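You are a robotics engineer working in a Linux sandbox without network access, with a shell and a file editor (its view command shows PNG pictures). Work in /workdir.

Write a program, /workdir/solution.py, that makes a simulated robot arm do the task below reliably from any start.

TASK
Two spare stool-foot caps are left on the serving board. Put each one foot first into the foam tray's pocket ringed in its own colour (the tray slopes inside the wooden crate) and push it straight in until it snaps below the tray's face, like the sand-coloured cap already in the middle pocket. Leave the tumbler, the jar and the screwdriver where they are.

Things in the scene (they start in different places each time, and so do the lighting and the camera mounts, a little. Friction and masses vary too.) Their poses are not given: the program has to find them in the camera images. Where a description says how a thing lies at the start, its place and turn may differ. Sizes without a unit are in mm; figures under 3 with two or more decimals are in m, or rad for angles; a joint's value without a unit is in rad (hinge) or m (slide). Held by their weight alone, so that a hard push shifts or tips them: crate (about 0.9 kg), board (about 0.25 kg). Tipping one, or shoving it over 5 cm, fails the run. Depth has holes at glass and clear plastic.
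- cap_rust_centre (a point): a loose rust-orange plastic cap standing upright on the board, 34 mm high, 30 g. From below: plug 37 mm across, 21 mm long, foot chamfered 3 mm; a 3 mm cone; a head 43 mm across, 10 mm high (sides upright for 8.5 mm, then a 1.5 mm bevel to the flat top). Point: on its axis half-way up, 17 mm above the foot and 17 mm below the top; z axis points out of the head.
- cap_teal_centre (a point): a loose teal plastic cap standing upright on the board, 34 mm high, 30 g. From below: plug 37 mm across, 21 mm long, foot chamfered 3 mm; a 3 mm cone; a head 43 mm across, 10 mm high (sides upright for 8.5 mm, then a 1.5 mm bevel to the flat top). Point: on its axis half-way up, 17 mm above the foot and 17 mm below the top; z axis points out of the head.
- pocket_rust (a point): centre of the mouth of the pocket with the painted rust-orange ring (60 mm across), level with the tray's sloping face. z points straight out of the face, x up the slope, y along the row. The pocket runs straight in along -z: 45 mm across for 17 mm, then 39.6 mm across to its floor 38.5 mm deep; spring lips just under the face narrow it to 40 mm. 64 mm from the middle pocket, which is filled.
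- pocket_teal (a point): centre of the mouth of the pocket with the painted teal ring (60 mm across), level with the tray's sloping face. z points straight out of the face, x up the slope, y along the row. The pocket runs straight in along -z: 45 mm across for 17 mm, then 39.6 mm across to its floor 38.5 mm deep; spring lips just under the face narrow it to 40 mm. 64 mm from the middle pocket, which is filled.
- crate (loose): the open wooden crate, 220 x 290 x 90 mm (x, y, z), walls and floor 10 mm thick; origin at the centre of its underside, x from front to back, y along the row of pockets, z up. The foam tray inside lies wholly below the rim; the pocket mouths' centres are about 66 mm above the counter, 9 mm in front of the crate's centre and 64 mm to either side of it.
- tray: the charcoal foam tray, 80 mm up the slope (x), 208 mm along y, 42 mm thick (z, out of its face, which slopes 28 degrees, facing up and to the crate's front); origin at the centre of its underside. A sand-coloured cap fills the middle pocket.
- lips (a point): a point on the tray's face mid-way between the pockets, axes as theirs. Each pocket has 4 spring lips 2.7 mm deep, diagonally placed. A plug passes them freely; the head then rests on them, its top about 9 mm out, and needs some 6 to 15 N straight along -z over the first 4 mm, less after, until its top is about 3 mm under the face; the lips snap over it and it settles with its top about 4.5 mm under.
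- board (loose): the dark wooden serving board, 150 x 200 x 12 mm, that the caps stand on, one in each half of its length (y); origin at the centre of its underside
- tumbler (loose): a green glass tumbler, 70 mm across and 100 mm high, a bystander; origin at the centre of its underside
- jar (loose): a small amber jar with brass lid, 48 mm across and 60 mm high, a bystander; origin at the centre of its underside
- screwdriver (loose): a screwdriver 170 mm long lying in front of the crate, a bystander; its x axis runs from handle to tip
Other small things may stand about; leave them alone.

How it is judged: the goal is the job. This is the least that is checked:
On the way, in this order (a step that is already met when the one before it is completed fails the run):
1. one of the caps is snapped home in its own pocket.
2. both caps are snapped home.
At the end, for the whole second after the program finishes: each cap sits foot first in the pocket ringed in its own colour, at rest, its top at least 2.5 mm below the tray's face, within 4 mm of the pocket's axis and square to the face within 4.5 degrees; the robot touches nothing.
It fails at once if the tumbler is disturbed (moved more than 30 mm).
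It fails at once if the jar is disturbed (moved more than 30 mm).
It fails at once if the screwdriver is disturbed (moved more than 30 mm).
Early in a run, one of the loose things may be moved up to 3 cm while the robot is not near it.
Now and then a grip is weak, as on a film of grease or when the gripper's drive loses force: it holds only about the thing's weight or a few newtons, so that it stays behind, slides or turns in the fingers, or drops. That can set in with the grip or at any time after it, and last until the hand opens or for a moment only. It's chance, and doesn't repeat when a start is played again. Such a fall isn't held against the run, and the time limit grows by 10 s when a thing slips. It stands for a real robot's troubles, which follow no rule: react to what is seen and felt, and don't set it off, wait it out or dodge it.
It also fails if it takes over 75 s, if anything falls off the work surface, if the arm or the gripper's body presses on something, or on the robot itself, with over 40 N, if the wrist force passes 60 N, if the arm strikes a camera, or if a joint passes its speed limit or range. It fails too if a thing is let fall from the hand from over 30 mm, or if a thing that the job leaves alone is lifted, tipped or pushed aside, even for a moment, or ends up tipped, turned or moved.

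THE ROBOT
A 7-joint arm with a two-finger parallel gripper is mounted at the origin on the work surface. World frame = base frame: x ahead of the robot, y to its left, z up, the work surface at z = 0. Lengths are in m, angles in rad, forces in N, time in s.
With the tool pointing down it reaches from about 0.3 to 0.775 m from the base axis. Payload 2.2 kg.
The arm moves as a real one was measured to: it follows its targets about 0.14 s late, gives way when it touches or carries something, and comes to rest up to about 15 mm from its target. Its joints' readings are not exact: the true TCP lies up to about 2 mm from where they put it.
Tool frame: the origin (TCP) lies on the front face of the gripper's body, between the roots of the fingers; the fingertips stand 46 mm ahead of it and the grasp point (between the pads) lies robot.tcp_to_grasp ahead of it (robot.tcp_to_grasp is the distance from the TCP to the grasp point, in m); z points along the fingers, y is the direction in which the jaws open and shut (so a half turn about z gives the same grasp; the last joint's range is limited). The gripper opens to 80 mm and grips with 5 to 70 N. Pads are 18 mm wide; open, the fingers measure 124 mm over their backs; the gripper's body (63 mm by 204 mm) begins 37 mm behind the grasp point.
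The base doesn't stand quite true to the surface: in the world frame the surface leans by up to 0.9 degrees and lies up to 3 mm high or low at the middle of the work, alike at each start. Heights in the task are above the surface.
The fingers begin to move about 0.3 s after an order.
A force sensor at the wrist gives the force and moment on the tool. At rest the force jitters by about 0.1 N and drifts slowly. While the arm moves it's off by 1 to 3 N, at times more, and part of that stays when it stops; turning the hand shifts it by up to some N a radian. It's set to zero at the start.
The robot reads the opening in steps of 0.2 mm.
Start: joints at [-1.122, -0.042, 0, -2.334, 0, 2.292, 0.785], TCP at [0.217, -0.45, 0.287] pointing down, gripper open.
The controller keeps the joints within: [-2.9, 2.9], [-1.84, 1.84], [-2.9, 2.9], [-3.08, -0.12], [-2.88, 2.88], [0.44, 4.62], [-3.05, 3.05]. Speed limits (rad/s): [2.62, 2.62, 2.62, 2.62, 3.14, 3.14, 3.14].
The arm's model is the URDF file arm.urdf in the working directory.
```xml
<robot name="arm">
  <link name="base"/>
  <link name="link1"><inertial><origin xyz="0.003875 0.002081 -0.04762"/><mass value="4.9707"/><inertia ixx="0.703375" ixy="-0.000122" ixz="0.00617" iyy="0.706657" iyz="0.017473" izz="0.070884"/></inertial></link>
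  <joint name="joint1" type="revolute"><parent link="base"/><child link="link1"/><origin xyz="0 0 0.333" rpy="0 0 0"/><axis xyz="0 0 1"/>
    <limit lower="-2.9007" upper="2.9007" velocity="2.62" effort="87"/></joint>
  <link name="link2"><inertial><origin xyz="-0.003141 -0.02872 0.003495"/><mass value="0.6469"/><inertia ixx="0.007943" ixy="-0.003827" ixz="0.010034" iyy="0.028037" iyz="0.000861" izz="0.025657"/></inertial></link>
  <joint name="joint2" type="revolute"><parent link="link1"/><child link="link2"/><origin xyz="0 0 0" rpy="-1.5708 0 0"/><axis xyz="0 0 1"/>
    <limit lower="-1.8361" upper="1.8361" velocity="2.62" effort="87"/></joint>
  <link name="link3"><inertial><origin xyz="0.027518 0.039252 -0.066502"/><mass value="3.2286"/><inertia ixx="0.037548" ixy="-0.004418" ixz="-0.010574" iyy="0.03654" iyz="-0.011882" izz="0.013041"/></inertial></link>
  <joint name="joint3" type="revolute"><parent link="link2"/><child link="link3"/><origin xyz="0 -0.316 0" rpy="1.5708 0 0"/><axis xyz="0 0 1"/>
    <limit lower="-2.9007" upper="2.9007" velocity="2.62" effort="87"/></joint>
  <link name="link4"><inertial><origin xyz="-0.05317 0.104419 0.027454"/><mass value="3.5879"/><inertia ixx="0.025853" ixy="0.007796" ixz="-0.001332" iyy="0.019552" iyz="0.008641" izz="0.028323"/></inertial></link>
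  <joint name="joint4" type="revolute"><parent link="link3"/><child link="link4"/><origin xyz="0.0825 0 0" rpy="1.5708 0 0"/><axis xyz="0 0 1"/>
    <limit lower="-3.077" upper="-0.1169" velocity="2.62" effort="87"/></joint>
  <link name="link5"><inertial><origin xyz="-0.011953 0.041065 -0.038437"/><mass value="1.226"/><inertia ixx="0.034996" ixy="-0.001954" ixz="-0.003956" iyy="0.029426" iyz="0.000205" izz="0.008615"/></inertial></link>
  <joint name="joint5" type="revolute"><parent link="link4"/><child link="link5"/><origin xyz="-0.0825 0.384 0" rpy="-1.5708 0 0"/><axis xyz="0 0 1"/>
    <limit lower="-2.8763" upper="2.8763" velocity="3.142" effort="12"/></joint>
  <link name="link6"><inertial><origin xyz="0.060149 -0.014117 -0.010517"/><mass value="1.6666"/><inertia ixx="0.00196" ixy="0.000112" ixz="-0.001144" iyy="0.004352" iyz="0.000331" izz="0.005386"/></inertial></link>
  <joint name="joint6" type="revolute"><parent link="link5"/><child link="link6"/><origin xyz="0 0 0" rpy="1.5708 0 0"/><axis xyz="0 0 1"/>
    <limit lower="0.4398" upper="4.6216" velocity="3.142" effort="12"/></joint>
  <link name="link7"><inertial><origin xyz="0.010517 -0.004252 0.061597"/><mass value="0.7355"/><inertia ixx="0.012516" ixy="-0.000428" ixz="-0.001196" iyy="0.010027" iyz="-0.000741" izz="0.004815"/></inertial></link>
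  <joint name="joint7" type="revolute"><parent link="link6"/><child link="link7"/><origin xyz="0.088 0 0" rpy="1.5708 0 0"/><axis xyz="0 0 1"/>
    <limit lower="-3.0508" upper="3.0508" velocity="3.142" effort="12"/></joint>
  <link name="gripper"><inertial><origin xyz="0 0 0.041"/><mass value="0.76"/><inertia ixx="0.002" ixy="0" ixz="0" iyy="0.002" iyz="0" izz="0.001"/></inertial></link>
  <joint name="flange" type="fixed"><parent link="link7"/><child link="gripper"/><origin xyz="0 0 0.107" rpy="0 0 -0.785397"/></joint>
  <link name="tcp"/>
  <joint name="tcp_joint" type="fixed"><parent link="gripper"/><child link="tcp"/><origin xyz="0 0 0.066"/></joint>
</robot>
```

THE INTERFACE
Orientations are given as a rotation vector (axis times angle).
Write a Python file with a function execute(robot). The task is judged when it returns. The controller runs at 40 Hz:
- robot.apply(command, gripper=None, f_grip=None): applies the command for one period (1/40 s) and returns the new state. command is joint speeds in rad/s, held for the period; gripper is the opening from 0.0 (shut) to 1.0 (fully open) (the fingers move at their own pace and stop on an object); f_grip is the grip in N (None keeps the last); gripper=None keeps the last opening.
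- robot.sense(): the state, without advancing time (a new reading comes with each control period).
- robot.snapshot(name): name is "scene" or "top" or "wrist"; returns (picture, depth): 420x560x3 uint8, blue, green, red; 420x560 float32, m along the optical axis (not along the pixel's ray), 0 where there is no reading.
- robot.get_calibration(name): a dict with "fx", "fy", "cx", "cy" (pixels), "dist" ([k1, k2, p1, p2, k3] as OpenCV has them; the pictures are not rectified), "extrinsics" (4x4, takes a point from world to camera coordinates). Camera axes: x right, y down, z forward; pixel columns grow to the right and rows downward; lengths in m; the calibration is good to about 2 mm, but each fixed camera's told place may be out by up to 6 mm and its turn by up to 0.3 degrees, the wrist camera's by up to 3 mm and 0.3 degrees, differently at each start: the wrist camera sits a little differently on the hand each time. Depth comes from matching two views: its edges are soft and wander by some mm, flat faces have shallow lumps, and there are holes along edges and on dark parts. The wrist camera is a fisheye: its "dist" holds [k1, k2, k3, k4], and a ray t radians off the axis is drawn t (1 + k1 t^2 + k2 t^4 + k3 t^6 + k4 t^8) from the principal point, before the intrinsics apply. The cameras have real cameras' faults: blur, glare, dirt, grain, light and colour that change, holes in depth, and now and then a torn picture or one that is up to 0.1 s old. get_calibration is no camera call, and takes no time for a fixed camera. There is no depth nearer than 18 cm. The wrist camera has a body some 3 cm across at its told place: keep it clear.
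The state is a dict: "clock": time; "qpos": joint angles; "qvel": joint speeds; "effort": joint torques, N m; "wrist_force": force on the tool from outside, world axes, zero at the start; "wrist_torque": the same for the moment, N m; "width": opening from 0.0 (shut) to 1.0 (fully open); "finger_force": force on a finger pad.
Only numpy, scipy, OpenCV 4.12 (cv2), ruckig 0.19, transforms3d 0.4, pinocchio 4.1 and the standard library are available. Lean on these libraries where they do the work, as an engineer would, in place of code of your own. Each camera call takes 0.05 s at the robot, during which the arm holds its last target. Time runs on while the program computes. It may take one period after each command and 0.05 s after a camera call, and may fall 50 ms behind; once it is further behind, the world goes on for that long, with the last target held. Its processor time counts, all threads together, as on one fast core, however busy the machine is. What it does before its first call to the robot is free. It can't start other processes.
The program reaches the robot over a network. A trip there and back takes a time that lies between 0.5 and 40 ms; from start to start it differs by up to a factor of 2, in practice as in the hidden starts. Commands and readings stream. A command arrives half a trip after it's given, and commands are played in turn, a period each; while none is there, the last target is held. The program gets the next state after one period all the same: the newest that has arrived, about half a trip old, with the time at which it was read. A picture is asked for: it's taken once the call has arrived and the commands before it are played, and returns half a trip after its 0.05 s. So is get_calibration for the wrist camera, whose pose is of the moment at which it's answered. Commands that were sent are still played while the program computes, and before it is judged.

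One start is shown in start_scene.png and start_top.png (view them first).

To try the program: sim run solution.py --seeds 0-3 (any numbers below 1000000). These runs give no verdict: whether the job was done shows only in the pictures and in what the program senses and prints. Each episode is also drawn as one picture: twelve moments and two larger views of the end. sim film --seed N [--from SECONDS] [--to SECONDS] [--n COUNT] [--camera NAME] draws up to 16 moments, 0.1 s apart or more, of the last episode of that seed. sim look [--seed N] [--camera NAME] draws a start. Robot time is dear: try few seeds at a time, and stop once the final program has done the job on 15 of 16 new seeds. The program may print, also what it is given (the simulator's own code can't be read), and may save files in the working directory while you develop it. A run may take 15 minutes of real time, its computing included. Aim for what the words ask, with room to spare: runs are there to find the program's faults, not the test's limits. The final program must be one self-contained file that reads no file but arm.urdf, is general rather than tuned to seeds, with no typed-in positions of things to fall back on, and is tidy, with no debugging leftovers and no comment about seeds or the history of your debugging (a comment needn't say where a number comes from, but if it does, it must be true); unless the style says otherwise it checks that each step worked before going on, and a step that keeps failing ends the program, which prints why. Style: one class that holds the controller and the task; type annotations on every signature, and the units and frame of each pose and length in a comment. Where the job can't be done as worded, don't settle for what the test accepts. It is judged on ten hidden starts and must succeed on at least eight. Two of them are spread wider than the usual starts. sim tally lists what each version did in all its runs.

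View /workdir/start_scene.png

View /workdir/start_top.png

```bash
cd /workdir; ls -la; sim --help; sim run --help; sim look --help; sim film --help; nproc; python3 -V
```

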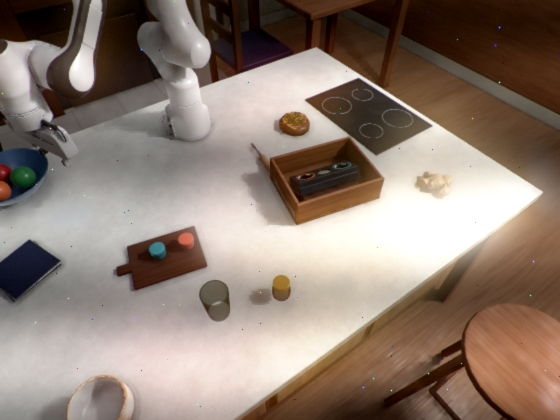

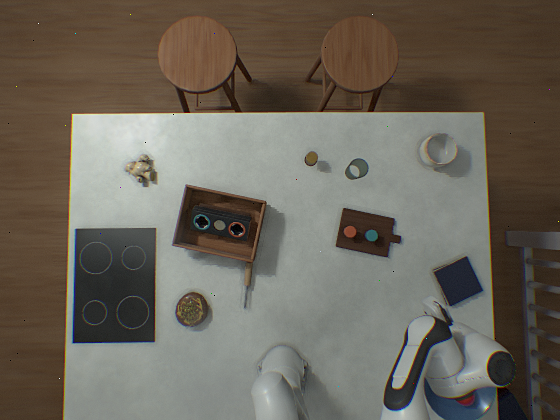

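```text
total 640
drwxr-xr-x  3 agent agent   4096 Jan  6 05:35 .
drwxr-xr-x 23 root  root    4096 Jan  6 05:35 ..
-rw-r--r--  1 agent agent   3567 Jan  1  1970 arm.urdf
drwxr-xr-x  2 agent agent   4096 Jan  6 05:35 pics
-rw-r--r--  1 agent agent 301458 Jan  1  1970 start_scene.png
-rw-r--r--  1 agent agent 332255 Jan  1  1970 start_top.png
usage: sim [-h] {run,look,film,tally} ...

positional arguments:
  {run,look,film,tally}

options:
  -h, --help            show this help message and exit
usage: sim run [-h] [--seeds SEEDS] [--film] program

positional arguments:
  program

options:
  -h, --help     show this help message and exit
  --seeds SEEDS
  --film
usage: sim look [-h] [--seed SEED] [--camera CAMERA]

options:
  -h, --help       show this help message and exit
  --seed SEED
  --camera CAMERA
usage: sim film [-h] [--seed SEED] [--from START] [--to STOP] [--n N]
                [--camera CAMERA]

options:
  -h, --help       show this help message and exit
  --seed SEED
  --from START
  --to STOP
  --n N
  --camera CAMERA
4
Python 3.13.15
```

```bash
cd /workdir; ls pics; sim tally; sim look --seed 1 --camera top; sim look --seed 2 --camera top; sim look --seed 3 --camera top;  sim look --seed 1 --camera wrist; ls pics; python3 -c "import cv2,pinocchio,ruckig,scipy;print('ok')"; python3 -c "import matplotlib"
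```

```text
no runs yet
picture: /workdir/pics/look_1.png
picture: /workdir/pics/look_2.png
picture: /workdir/pics/look_3.png
picture: /workdir/pics/look_4.png
look_1.png
look_2.png
look_3.png
look_4.png
ok
Traceback (most recent call last):
  File "<string>", line 1, in <module>
    import matplotlib
ModuleNotFoundError: No module named 'matplotlib'
```

```bash
cd /workdir; python3 -c "
import cv2,numpy as np
a=[cv2.imread(f'pics/look_{i}.png') for i in range(1,5)]
print([x.shape for x in a])
cv2.imwrite('/tmp/m.png',np.vstack([np.hstack(a[:2]),np.hstack(a[2:])]))"
```

View /tmp/m.png

```text
[(420, 560, 3), (420, 560, 3), (420, 560, 3), (420, 560, 3)]
```

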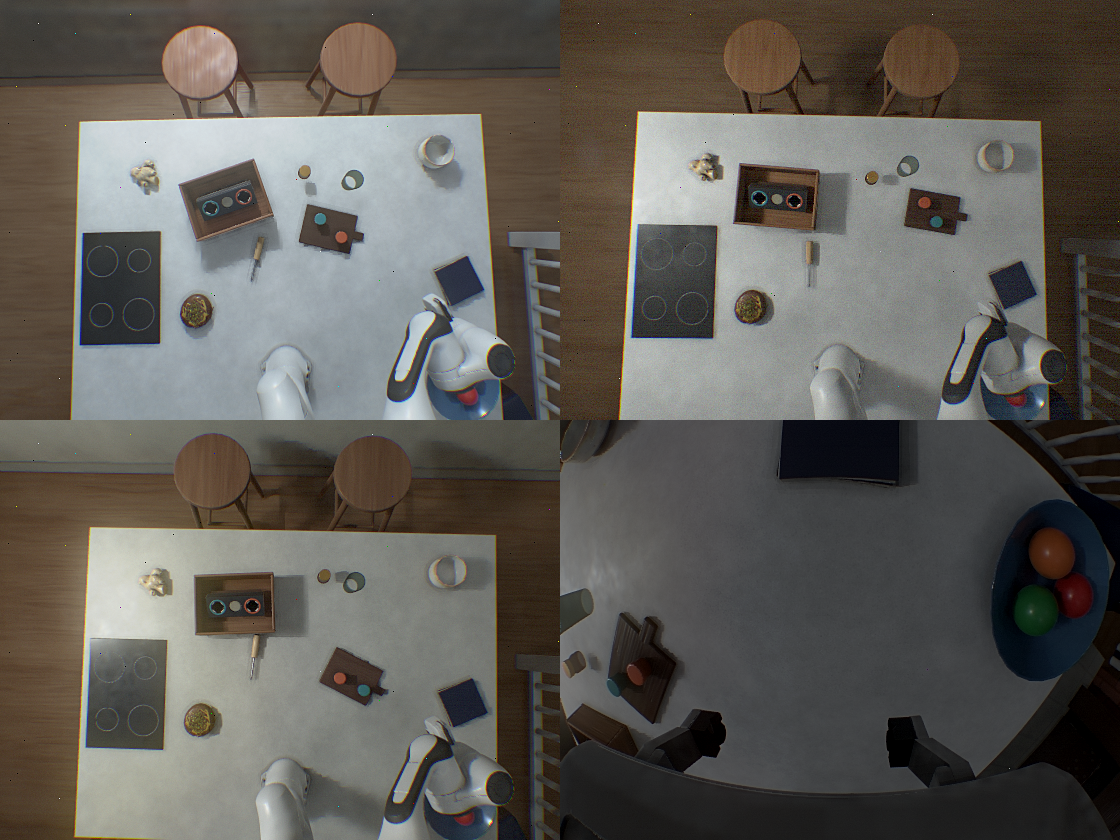

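```bash
cd /workdir; mkdir -p dev data; cat > dev/grab.py <<'E'
import pickle, numpy as np, time
def execute(robot):
    d={}
    for n in ("top","scene","wrist"):
        d[n]=(robot.snapshot(n),robot.get_calibration(n))
    d['s']=robot.sense()
    np.set_printoptions(precision=4,suppress=True)
    print(d['s'],robot.tcp_to_grasp,[a for a in dir(robot) if not a.startswith('_')])
    for n in ("top","scene","wrist"): print(n,d[n][1],np.linalg.inv(d[n][1]['extrinsics']))
    pickle.dump(d,open(f'data/start_{time.time():.2f}.pkl','wb'))
E
time sim run dev/grab.py --seeds 0; ls data pics
```

```text
seed 0: ran (1.46 s)
  peaks (forces smoothed over 0.04 s; joint_speed as a share of its limit): {'wrist_N': 0.03, 'joint_speed': 0.0}
  printed:
    {'clock': 0.1583, 'qpos': array([-1.1221, -0.0407,  0.0001, -2.3339, -0.    ,  2.2923,  0.7854]), 'qvel': array([-0.0002,  0.0003, -0.0009,  0.0017,  0.002 ,  0.0005,  0.0004]), 'effort': array([  0.2575, -27.1458,   0.1494,  20.7864,   0.5149,   2.2478,
            -0.0858]), 'wrist_force': array([-0.1093,  0.0888, -0.16  ]), 'wrist_torque': array([-0.0113,  0.007 , -0.0089]), 'finger_force': 0.0, 'width': 1.0002484472049689} 0.0374 ['Unreachable', 'apply', 'get_calibration', 'sense', 'snapshot', 'tcp_to_grasp']
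    top {'fx': 320.4075, 'fy': 320.45125, 'cx': 281.24125000000004, 'cy': 205.66750000000002, 'dist': array([-0.033 ,  0.0374,  0.0003, -0.0001, -0.013 ]), 'extrinsics': array([[-0.0073, -0.9999,  0.0122,  0.0033],
           [-0.9981,  0.0066, -0.0619,  0.595 ],
           [ 0.0618, -0.0126, -0.998 ,  1.1707],
           [ 0.    ,  0.    ,  0.    ,  1.    ]])} [[-0.0073 -0.9981  0.0618  0.5215]
     [-0.9999  0.0066 -0.0126  0.0142]
     [ 0.0122 -0.0619 -0.998   1.2051]
     [ 0.      0.      0.      1.    ]]
    scene {'fx': 378.28875, 'fy': 377.825, 'cx': 278.3625, 'cy': 211.3725, 'dist': array([-0.0535,  0.0622,  0.    ,  0.0009, -0.0204]), 'extrinsics': array([[ 0.583 ,  0.8124, -0.0079, -0.3489],
           [ 0.6231, -0.4533, -0.6373, -0.3146],
           [-0.5214,  0.3667, -0.7705,  1.4518],
           [ 0.    ,  0.    ,  0.    ,  1.    ]])} [[ 0.583   0.6231 -0.5214  1.1564]
     [ 0.8124 -0.4533  0.3667 -0.3915]
     [-0.0079 -0.6373 -0.7705  0.9154]
     [ 0.      0.      0.      1.    ]]
    wrist {'fx': 262.8535, 'fy': 262.95149999999995, 'cx': 284.55400000000003, 'cy': 215.709, 'dist': array([-0.0252,  0.004 , -0.0042,  0.0007]), 'extrinsics': array([[-0.9004, -0.4351, -0.0003, -0.0189],
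           [-0.4039,  0.8357,  0.3721,  0.4144],
           [-0.1616,  0.3352, -0.9282,  0.5246],
           [ 0.    ,  0.    ,  0.    ,  1.    ]])} [[-0.9004 -0.4039 -0.1616  0.2352]
     [-0.4351  0.8357  0.3352 -0.5304]
     [-0.0003  0.3721 -0.9282  0.3327]
     [ 0.      0.      0.      1.    ]]
1 run
data:
start_1799215172.99.pkl

pics:
look_1.png
look_2.png
look_3.png
look_4.png

real	0m6.045s
user	0m0.042s
sys	0m0.015s
```

```bash
cd /workdir; cat > dev/a.py <<'E'
import pickle,glob,numpy as np,pinocchio as pin,cv2
np.set_printoptions(precision=4,suppress=True)
d=pickle.load(open(sorted(glob.glob('data/start*'))[0],'rb'))
m=pin.buildModelFromUrdf('arm.urdf');da=m.createData()
pin.framesForwardKinematics(m,da,d['s']['qpos']);T=da.oMf[m.getFrameId('tcp')].homogeneous
print(T);C=np.linalg.inv(T)@np.linalg.inv(d['wrist'][1]['extrinsics']);print(C)
rows=[]
for n in('top','scene','wrist'):
    im,dp=d[n][0]
    lo,hi={'top':(1.05,1.25),'scene':(.8,1.5),'wrist':(.15,.5)}[n]
    c=cv2.applyColorMap(np.uint8(np.clip((dp-lo)/(hi-lo),0,1)*255),cv2.COLORMAP_JET);c[dp==0]=0
    rows.append(np.hstack([im,c]))
cv2.imwrite('/tmp/m.png',np.vstack(rows))
E
python3 dev/a.py
```

View /tmp/m.png

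```text
[[ 0.4339 -0.901  -0.0004  0.217 ]
 [-0.901  -0.4339  0.0009 -0.4505]
 [-0.001  -0.     -1.      0.287 ]
 [ 0.      0.      0.      1.    ]]
[[ 0.0013 -0.9285 -0.3712  0.0798]
 [ 1.      0.0013  0.0002  0.0183]
 [ 0.0003 -0.3712  0.9285 -0.0458]
 [ 0.      0.      0.      1.    ]]
```

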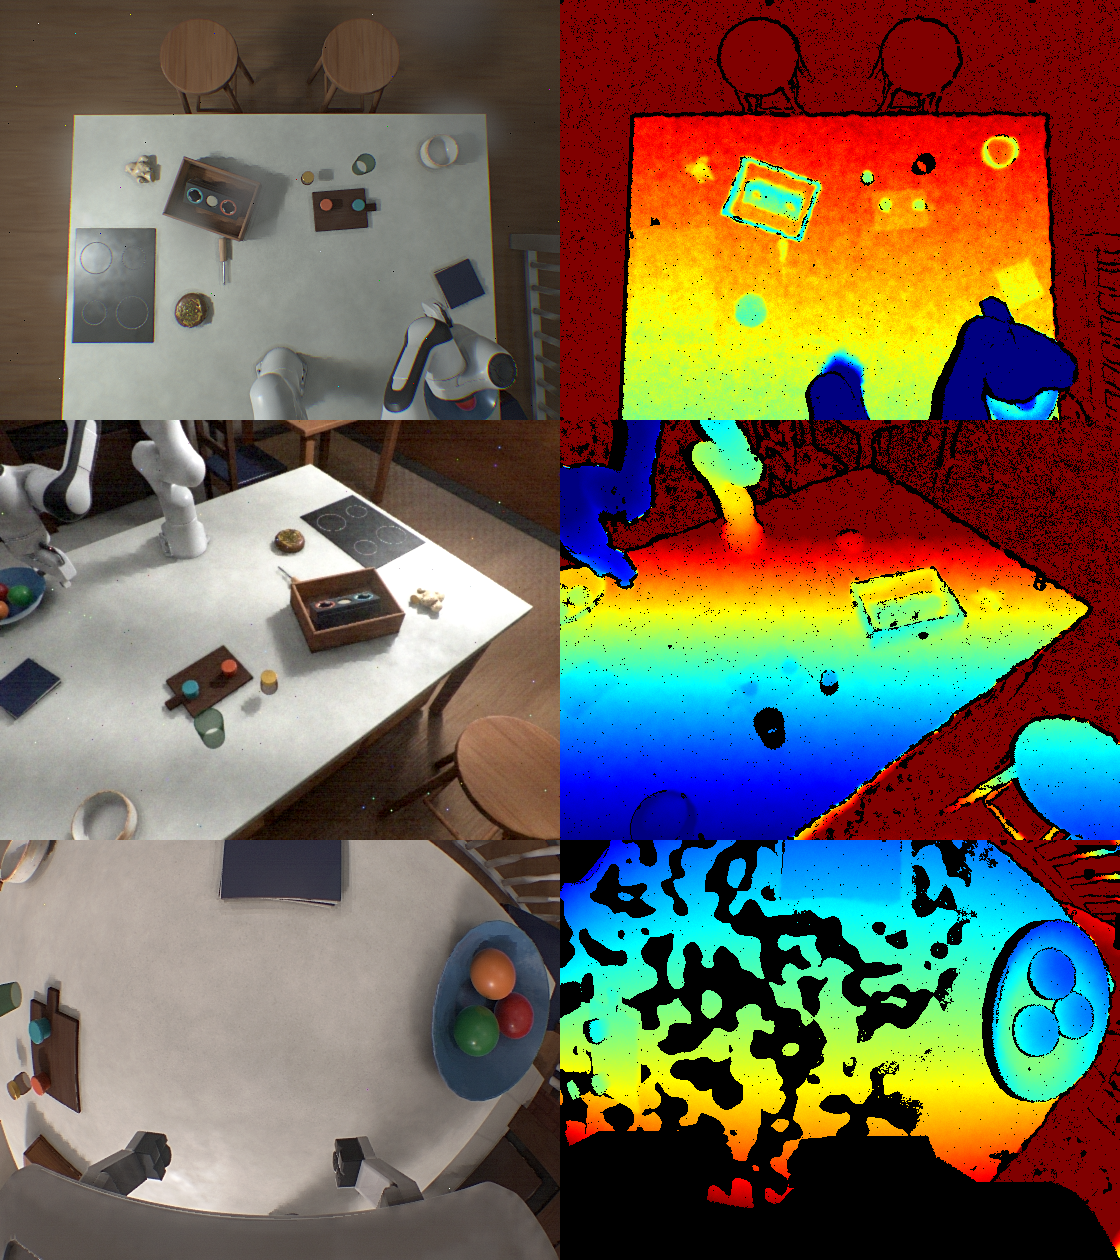

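```bash
cd /workdir; cat > dev/b.py <<'E'
import pickle,glob,numpy as np,cv2
np.set_printoptions(precision=4,suppress=True)
d=pickle.load(open(sorted(glob.glob('data/start*'))[0],'rb'))
(im,dp),c=d['top']
K=np.array([[c['fx'],0,c['cx']],[0,c['fy'],c['cy']],[0,0,1]])
u,v=np.meshgrid(np.arange(560.),np.arange(420.))
r=cv2.undistortPoints(np.dstack([u,v]).reshape(-1,1,2),K,c['dist']).reshape(420,560,2)
P=np.dstack([r,np.ones((420,560))])*dp[...,None];T=np.linalg.inv(c['extrinsics']);P=P@T[:3,:3].T+T[:3,3]
m=(dp>0)&(abs(P[...,2])<.03)
for t in(.01,.005,.004):
    A=np.c_[P[m][:,:2],np.ones(m.sum())];k=np.linalg.lstsq(A,P[m][:,2],rcond=None)[0];h=P[...,2]-P[...,:2]@k[:2]-k[2];m=(dp>0)&(abs(h)<t)
print(k,h[m].std())
for p in[(326,205),(358,205),(195,195),(212,201),(228,207),(340,220)]:print(p,P[p[1],p[0]],h[p[1],p[0]],im[p[1],p[0]])
cm=cv2.applyColorMap(np.uint8(np.clip((h+.01)/.12,0,1)*255),cv2.COLORMAP_JET);cm[dp==0]=0
s=np.s_[140:290,140:400]
cv2.imwrite('/tmp/m.png',cv2.resize(np.vstack([im[s],cm[s]]),None,fx=4,fy=4,interpolation=cv2.INTER_NEAREST))
E
python3 dev/b.py
```

View /tmp/m.png

```text
[-0.0043 -0.0074  0.0026] 0.0021372441318202426
(326, 205) [ 0.5947 -0.1631  0.0463] 0.04511298046039645 [ 57  77 140]
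(358, 205) [ 0.5938 -0.2796  0.0481] 0.04602530649016382 [107 101  53]
(195, 195) [0.6359 0.3168 0.0282] 0.03070913563583636 [42 44 41]
(212, 201) [0.6108 0.2473 0.0609] 0.06283264019978732 [129 146 145]
(228, 207) [0.5907 0.1949 0.0293] 0.030701167708865613 [57 58 59]
(340, 220) [ 0.5403 -0.2188  0.0177] 0.015893323370198668 [42 48 60]
```

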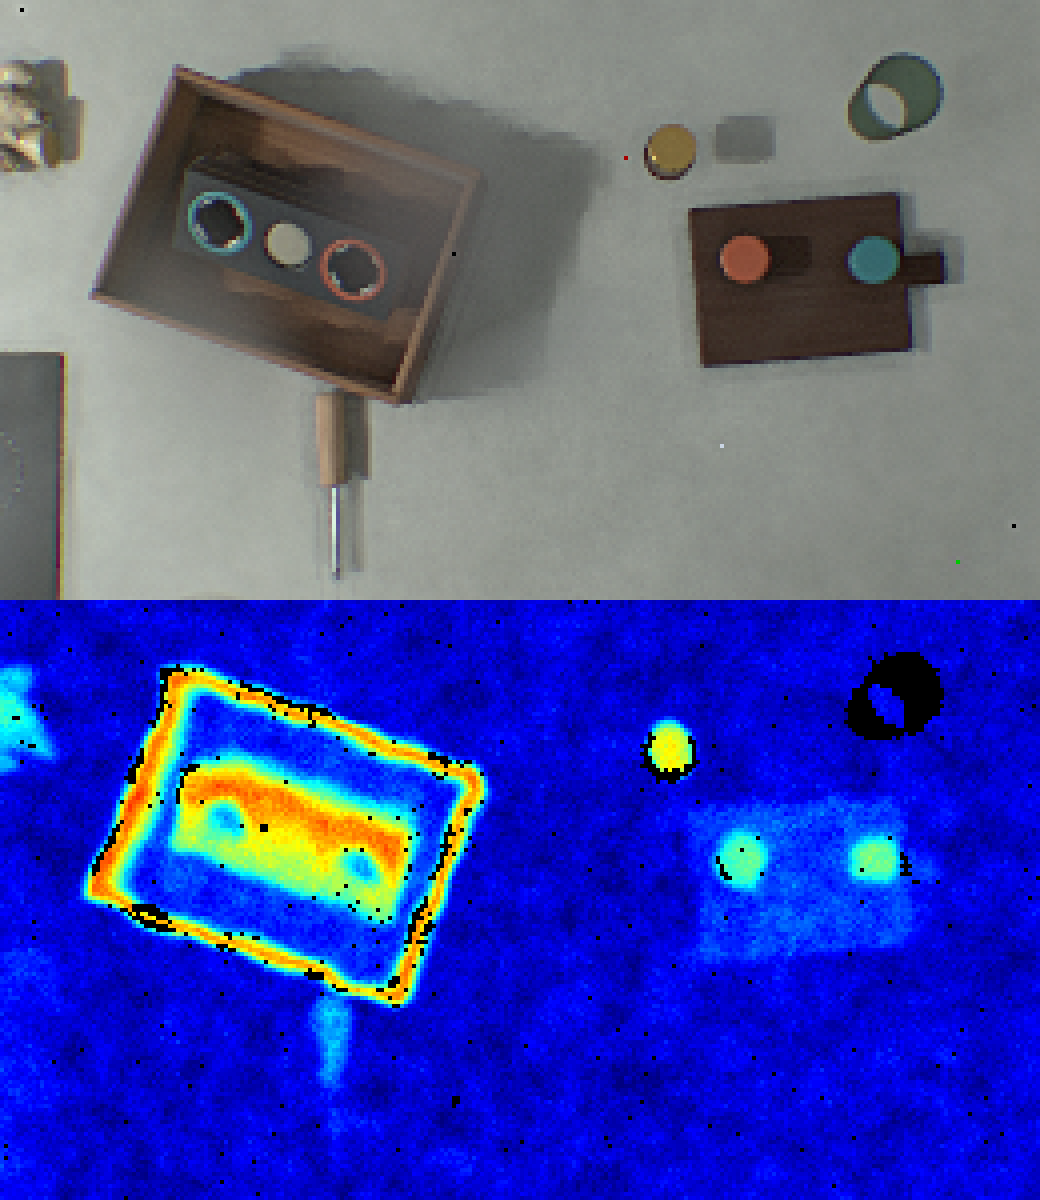

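```bash
cd /workdir; cat > dev/explore.py <<'E'
import pickle, numpy as np, pinocchio as pin
from scipy.spatial.transform import Rotation as Rot
DT=.025
def execute(robot):
    np.set_printoptions(precision=4,suppress=True,linewidth=150)
    m=pin.buildModelFromUrdf('arm.urdf');da=m.createData();fid=m.getFrameId('tcp')
    def fk(q):
        pin.framesForwardKinematics(m,da,q);return da.oMf[fid].homogeneous.copy()
    def ik(T,q):
        q=q.copy()
        for _ in range(3):
            C=fk(q);e=np.r_[T[:3,3]-C[:3,3],pin.log3(T[:3,:3]@C[:3,:3].T)]
            J=pin.computeFrameJacobian(m,da,q,fid,pin.LOCAL_WORLD_ALIGNED)
            q+=J.T@np.linalg.solve(J@J.T+1e-5*np.eye(6),e)
        return q
    S={'s':robot.sense()};S['q']=S['s']['qpos'].copy();log=[];shots=[]
    def step(q,**k):
        S['s']=robot.apply((q-S['q'])/DT,**k);S['q']=q;log.append((q,S['s']))
    def wait(t,**k):
        for _ in range(int(t/DT)):step(S['q'],**k)
    def move(T,t):
        A=fk(S['q']);w=pin.log3(T[:3,:3]@A[:3,:3].T);n=int(t/DT)
        for i in range(1,n+1):
            s=i/n;s=s**3*(10-15*s+6*s*s);X=np.eye(4);X[:3,:3]=pin.exp3(w*s)@A[:3,:3];X[:3,3]=A[:3,3]+s*(T[:3,3]-A[:3,3]);step(ik(X,S['q']))
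    def err(T):
        C=fk(S['s']['qpos']);return np.r_[T[:3,3]-C[:3,3],pin.log3(T[:3,:3]@C[:3,:3].T)]
    def go(T,t,name):
        qd=ik(T,ik(T,ik(T,S['q'])));move(fk(qd+S.get('b',0)),t);wait(.5);print(name,S['s']['clock'],'err',err(T)*1e3)
        for i in range(40):
            q=S['s']['qpos'];step(S['q']+(ik(T,q)-q)*3*DT)
            if i%10==9:print('   ',err(T)*1e3)
        print('  bias',S['q']-S['s']['qpos'],S['s']['wrist_force'])
        wait(.2);shot(name)
    def shot(name):
        shots.append((name,robot.snapshot('wrist'),robot.get_calibration('wrist'),robot.sense()))
    def pose(p,yaw=0,tilt=0):
        T=np.eye(4);T[:3,3]=p;T[:3,:3]=Rot.from_euler('ZYX',[yaw,-tilt,np.pi]).as_matrix();return T
    c=np.array([.5947,-.1631,.047])
    go(pose(c+[-.02,0,.2]),2,'high')
    go(pose(c+[0,0,.075]),1,'low')
    go(pose(c+[0,0,.038]),1,'grasp')
    wait(1.2,gripper=0.,f_grip=40.);print(S['s']);shot('held')
    go(pose(c+[0,0,.2]),1,'lift')
    yaw=np.radians(-20.5);t=np.radians(28);n=-pose(c,yaw,t)[:3,2];p=np.array([.588,.189,.065])
    go(pose(p+n*.2,yaw,t),2,'far')
    go(pose(p+n*.13,yaw,t),1,'mid')
    go(pose(p+n*.09,yaw,t),1,'near')
    pickle.dump((log,shots),open('data/explore.pkl','wb'))
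E
sim run dev/explore.py --seeds 0; python3 -c "
import pickle,cv2,numpy as np
l,s=pickle.load(open('data/explore.pkl','rb'))
a=[x[1][0] for x in s]
cv2.imwrite('/tmp/m.png',np.vstack([np.hstack(a[i:i+2]) for i in range(0,8,2)]))"
```

View /tmp/m.png

```text
seed 0: ran (23.81 s)
  peaks (forces smoothed over 0.04 s; joint_speed as a share of its limit): {'wrist_N': 2.09, 'joint_speed': 0.65}
  printed:
    high 2.5 err [  3.5393  -1.7757   2.32   -10.506   10.702   18.2258]
        [ 3.4315 -0.9069  1.1781 -5.4929  6.5899 11.8897]
        [ 1.8423  0.5276 -1.0317 -0.2543  2.4836  4.0846]
        [ 0.0845  0.2386 -0.1445 -0.2486  0.3261  0.1215]
        [-0.5096  0.0632  0.6341 -0.936  -0.3758 -0.8744]
      bias [ 0.0049  0.0137  0.0007  0.0268 -0.0211 -0.0237 -0.002 ] [-5.9169 -2.1147 -0.1293]
    low 5.25 err [  3.4262  -1.0808   2.2663 -24.6272  -3.127   -8.7108]
        [  2.5702  -0.73     1.7955 -17.2387  -2.5908  -5.6161]
        [ 0.2368 -0.717   0.6486 -4.8822 -0.6154 -1.59  ]
        [-0.5122 -0.3441  0.2496 -0.3838  0.0806 -0.0867]
        [-0.3484  0.2408  0.3247  0.283  -0.1608  0.5065]
      bias [ 0.0159 -0.0052 -0.0142  0.0051 -0.0263  0.0007  0.0327] [-5.9133 -2.1223 -0.1722]
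    grasp 8.0083 err [  4.9943  -1.453   -0.5947 -20.9253  -8.1323  -0.2438]
        [  3.9232  -0.8071  -1.1406 -14.7806  -5.8022  -5.1892]
        [ 1.4766 -0.4241 -1.6647 -3.1519 -1.8163 -4.8063]
        [ 0.08   -0.5398 -0.4134  0.3414 -0.4609 -1.9465]
        [-0.2173  0.1747  0.4773  0.3794 -0.1272 -0.2441]
      bias [ 0.0146  0.0133 -0.0127  0.0182 -0.0281  0.0092  0.0337] [-5.9359 -2.2525  0.1226]
    {'clock': 10.4333, 'qpos': array([-0.5564,  0.6636,  0.2876, -1.9324, -0.3205,  2.5522,  0.7272]), 'qvel': array([ 0.0009, -0.0006, -0.0005,  0.0017, -0.    ,  0.0015,  0.0005]), 'effort': array([  1.1984, -41.7599,   5.7445,  18.2856,  -0.7288,   2.9104,   0.3111]), 'wrist_force': array([-5.9669, -2.494 , -0.1186]), 'wrist_torque': array([-0.0736,  0.2392,  0.0444]), 'finger_force': 39.9988168317941, 'width': 0.5185714285714286}
    lift 11.9917 err [-2.6506  0.7371  2.2819 21.6417  0.7823  4.8522]
        [-2.5554  0.6857  2.2682 13.642   1.8574  3.2294]
        [-1.9067  0.9961  2.1312  2.026   1.5296  0.9376]
        [-1.63    0.4159  2.0777 -2.4     0.2858 -0.1457]
        [-1.6197 -0.0458  2.0515 -3.1099 -0.2421 -0.6318]
      bias [-0.0194 -0.0322  0.0156 -0.0235  0.0283 -0.0127 -0.024 ] [-5.6199 -2.3079 -0.1371]
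    far 15.7417 err [  3.4649   2.4883   3.4158  -9.9314 -18.3893 -11.392 ]
        [  2.2318   2.8563   2.2836  -6.1444 -11.3198  -7.0187]
        [ 0.189   2.1301 -0.2154 -1.502  -1.2515 -0.8355]
        [ 0.2301  0.3709 -1.0585  0.6882  1.9029  0.6425]
        [ 0.3633  0.1691 -1.0315  1.2483  2.0406  0.6571]
      bias [ 0.0102  0.015   0.0018  0.0224 -0.0297 -0.0218  0.0369] [-3.5142 -1.1411 -2.6175]
    mid 18.5 err [  3.9606   3.5379   1.8313   6.4203 -22.8932  -2.2948]
        [  2.9575   2.88     0.8543   6.1987 -14.3017  -0.8196]
        [ 1.2859  0.8355 -0.9858  3.7894 -1.9816  0.4582]
        [ 0.6139  0.2848 -1.4693  2.0612  1.9202  0.5613]
        [ 0.2181  0.2954 -0.4808  0.5916  0.8338  0.3866]
      bias [ 0.0186  0.0168 -0.0167  0.0207 -0.0309  0.0116  0.0348] [-3.5967 -1.0048 -2.5291]
    near 21.25 err [  4.4562   3.9261   0.1963   8.9623 -21.6865  -0.8459]
        [  3.422    3.1301  -0.6794   7.4698 -12.839   -0.2689]
        [ 1.429   0.8021 -1.1719  3.3789 -2.0873  0.2052]
        [ 0.0542 -0.1314  0.1079  0.4675 -0.3599  0.2333]
        [-0.4571 -0.0903  0.5851 -0.5116 -0.4125  0.1701]
      bias [ 0.0178  0.0118 -0.0159  0.0181 -0.0304  0.0128  0.0358] [-3.7976 -1.1499 -2.5625]
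seed 0 drawn, picture: /workdir/pics/film_2_0.png
1 run
```

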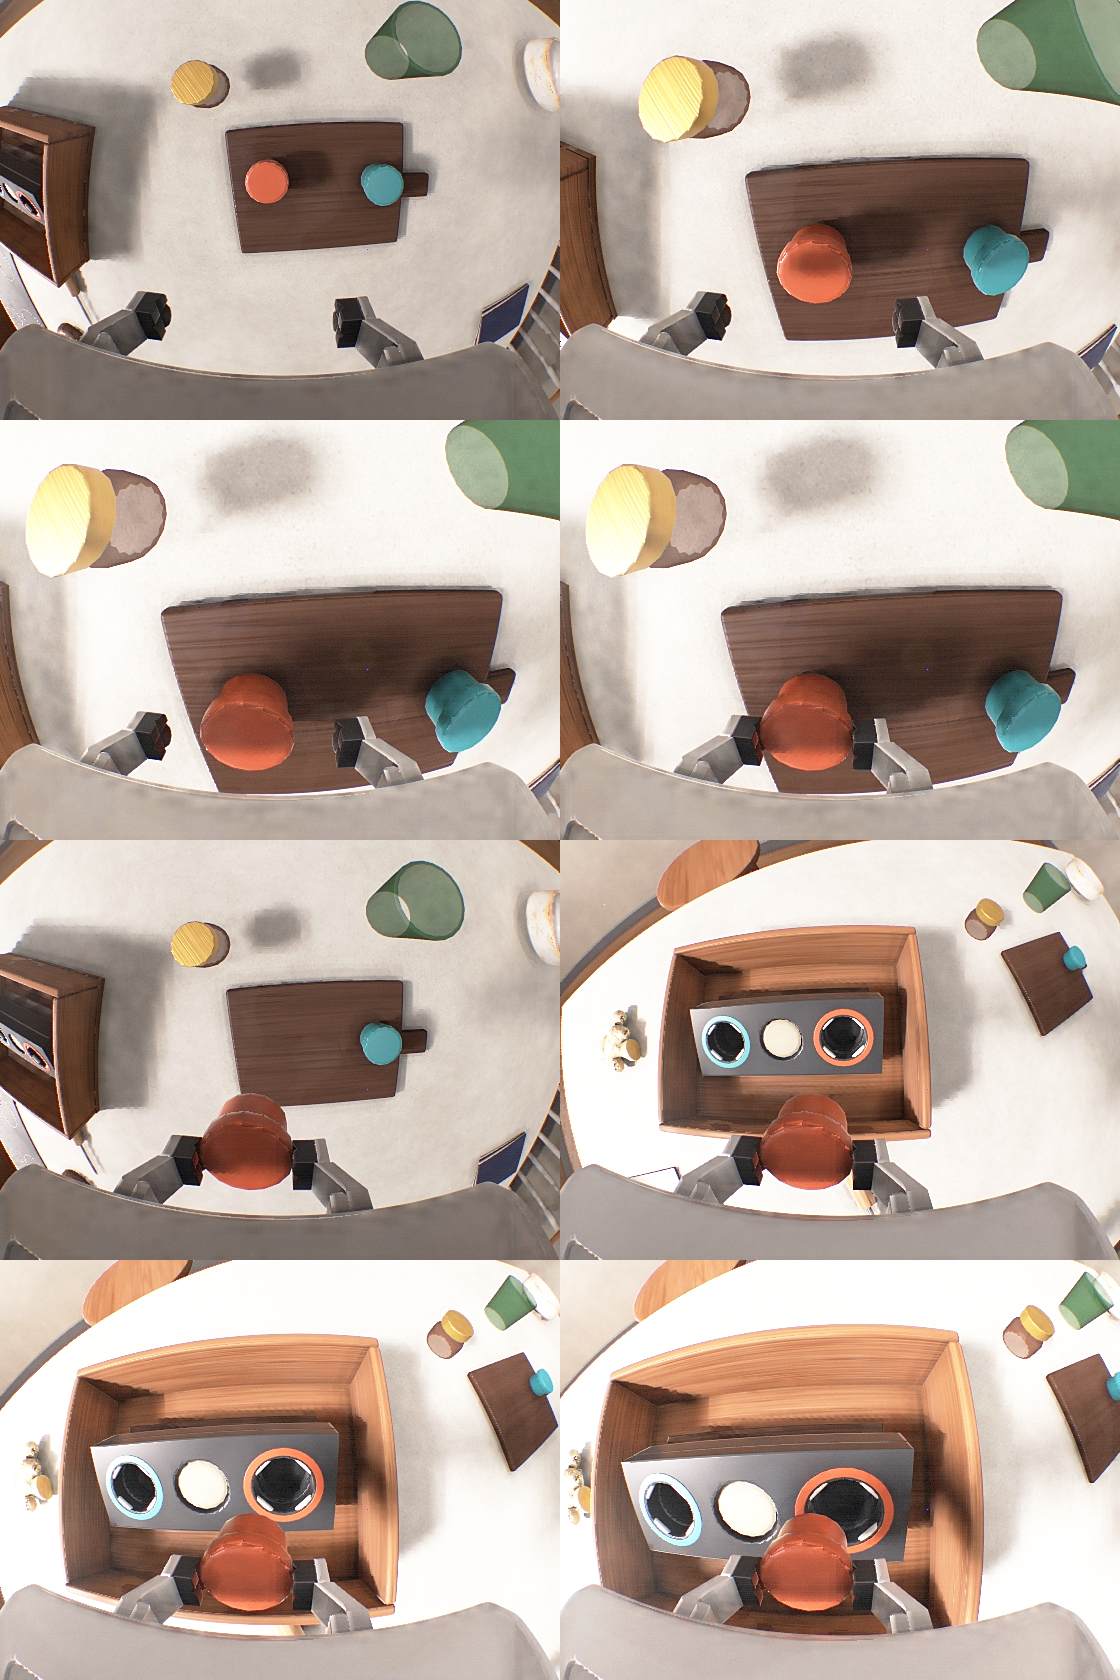

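```bash
cd /workdir; cat > dev/plot.py <<'E'
import cv2,numpy as np
COL=[(0,0,220),(0,150,0),(220,0,0),(0,0,0),(200,0,200),(0,160,200),(160,160,0)]
def panel(t,ys,title,W=1500,H=170,lim=None):
    im=np.full((H,W,3),255,np.uint8);ys=np.atleast_2d(ys);lo,hi=lim or (ys.min(),ys.max())
    X=lambda t_:(t_-t[0])/(t[-1]-t[0])*(W-1);Y=lambda y:(hi-y)/(hi-lo+1e-12)*(H-6)+3
    for k in range(int(np.ceil(t[0])),int(t[-1])+1):
        cv2.line(im,(int(X(k)),0),(int(X(k)),H),(225,)*3);cv2.putText(im,str(k),(int(X(k)),H-3),0,.35,(90,)*3)
    cv2.line(im,(0,int(Y(0))),(W,int(Y(0))),(170,)*3)
    for y,c in zip(ys,COL):cv2.polylines(im,[np.int32(np.c_[X(t),np.clip(Y(y),-5,H+5)])],False,c,1,16)
    cv2.putText(im,f'{title} [{lo:.4g},{hi:.4g}]',(3,12),0,.45,0);cv2.line(im,(0,H-1),(W,H-1),0);return im
E
cat > dev/c.py <<'E'
import pickle,numpy as np,cv2
from plot import panel
np.set_printoptions(precision=4,suppress=True)
l,s=pickle.load(open('data/explore.pkl','rb'))
qc=np.array([a for a,b in l]);q=np.array([b['qpos'] for a,b in l]);v=np.array([b['qvel'] for a,b in l]);t=np.array([b['clock'] for a,b in l])
P=[]
vc=np.gradient(qc,.025,axis=0);a=np.gradient(v,.025,axis=0)
for j in range(7):
    m=abs(v[:,j])>.02
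    A=np.c_[v[m,j],np.sign(v[m,j]),np.ones(m.sum()),a[m,j]];k=np.linalg.lstsq(A,(qc-q)[m,j],rcond=None)[0];print(j,k,(A@k-(qc-q)[m,j]).std())
    P.append(panel(t,[(qc-q)[:,j]-k[0]*v[:,j],v[:,j]*.5],f'j{j}',lim=(-.05,.05)))
cv2.imwrite('/tmp/m.png',np.vstack(P))
print(np.diff(t)[:20], q[385:405].std(0))
E
python3 dev/c.py
```

View /tmp/m.png

```text
0 [ 0.0977  0.0174 -0.0024  0.01  ] 0.004572736402906981
1 [ 0.1486  0.0283 -0.0115  0.0191] 0.009191866425997602
2 [ 0.1049  0.0105 -0.0058  0.0088] 0.005694048024332893
3 [ 0.2038  0.0167 -0.001   0.0158] 0.009116726379129218
4 [ 0.1079  0.0276 -0.0007  0.0036] 0.0031987386606334707
5 [ 0.1302  0.0159 -0.0053  0.0099] 0.006208006389144486
6 [0.1211 0.027  0.0066 0.0048] 0.004930039623930973
[0.025 0.025 0.025 0.025 0.025 0.025 0.025 0.025 0.025 0.025 0.025 0.025
 0.025 0.025 0.025 0.025 0.025 0.025 0.025 0.025] [0. 0. 0. 0. 0. 0. 0.]
```

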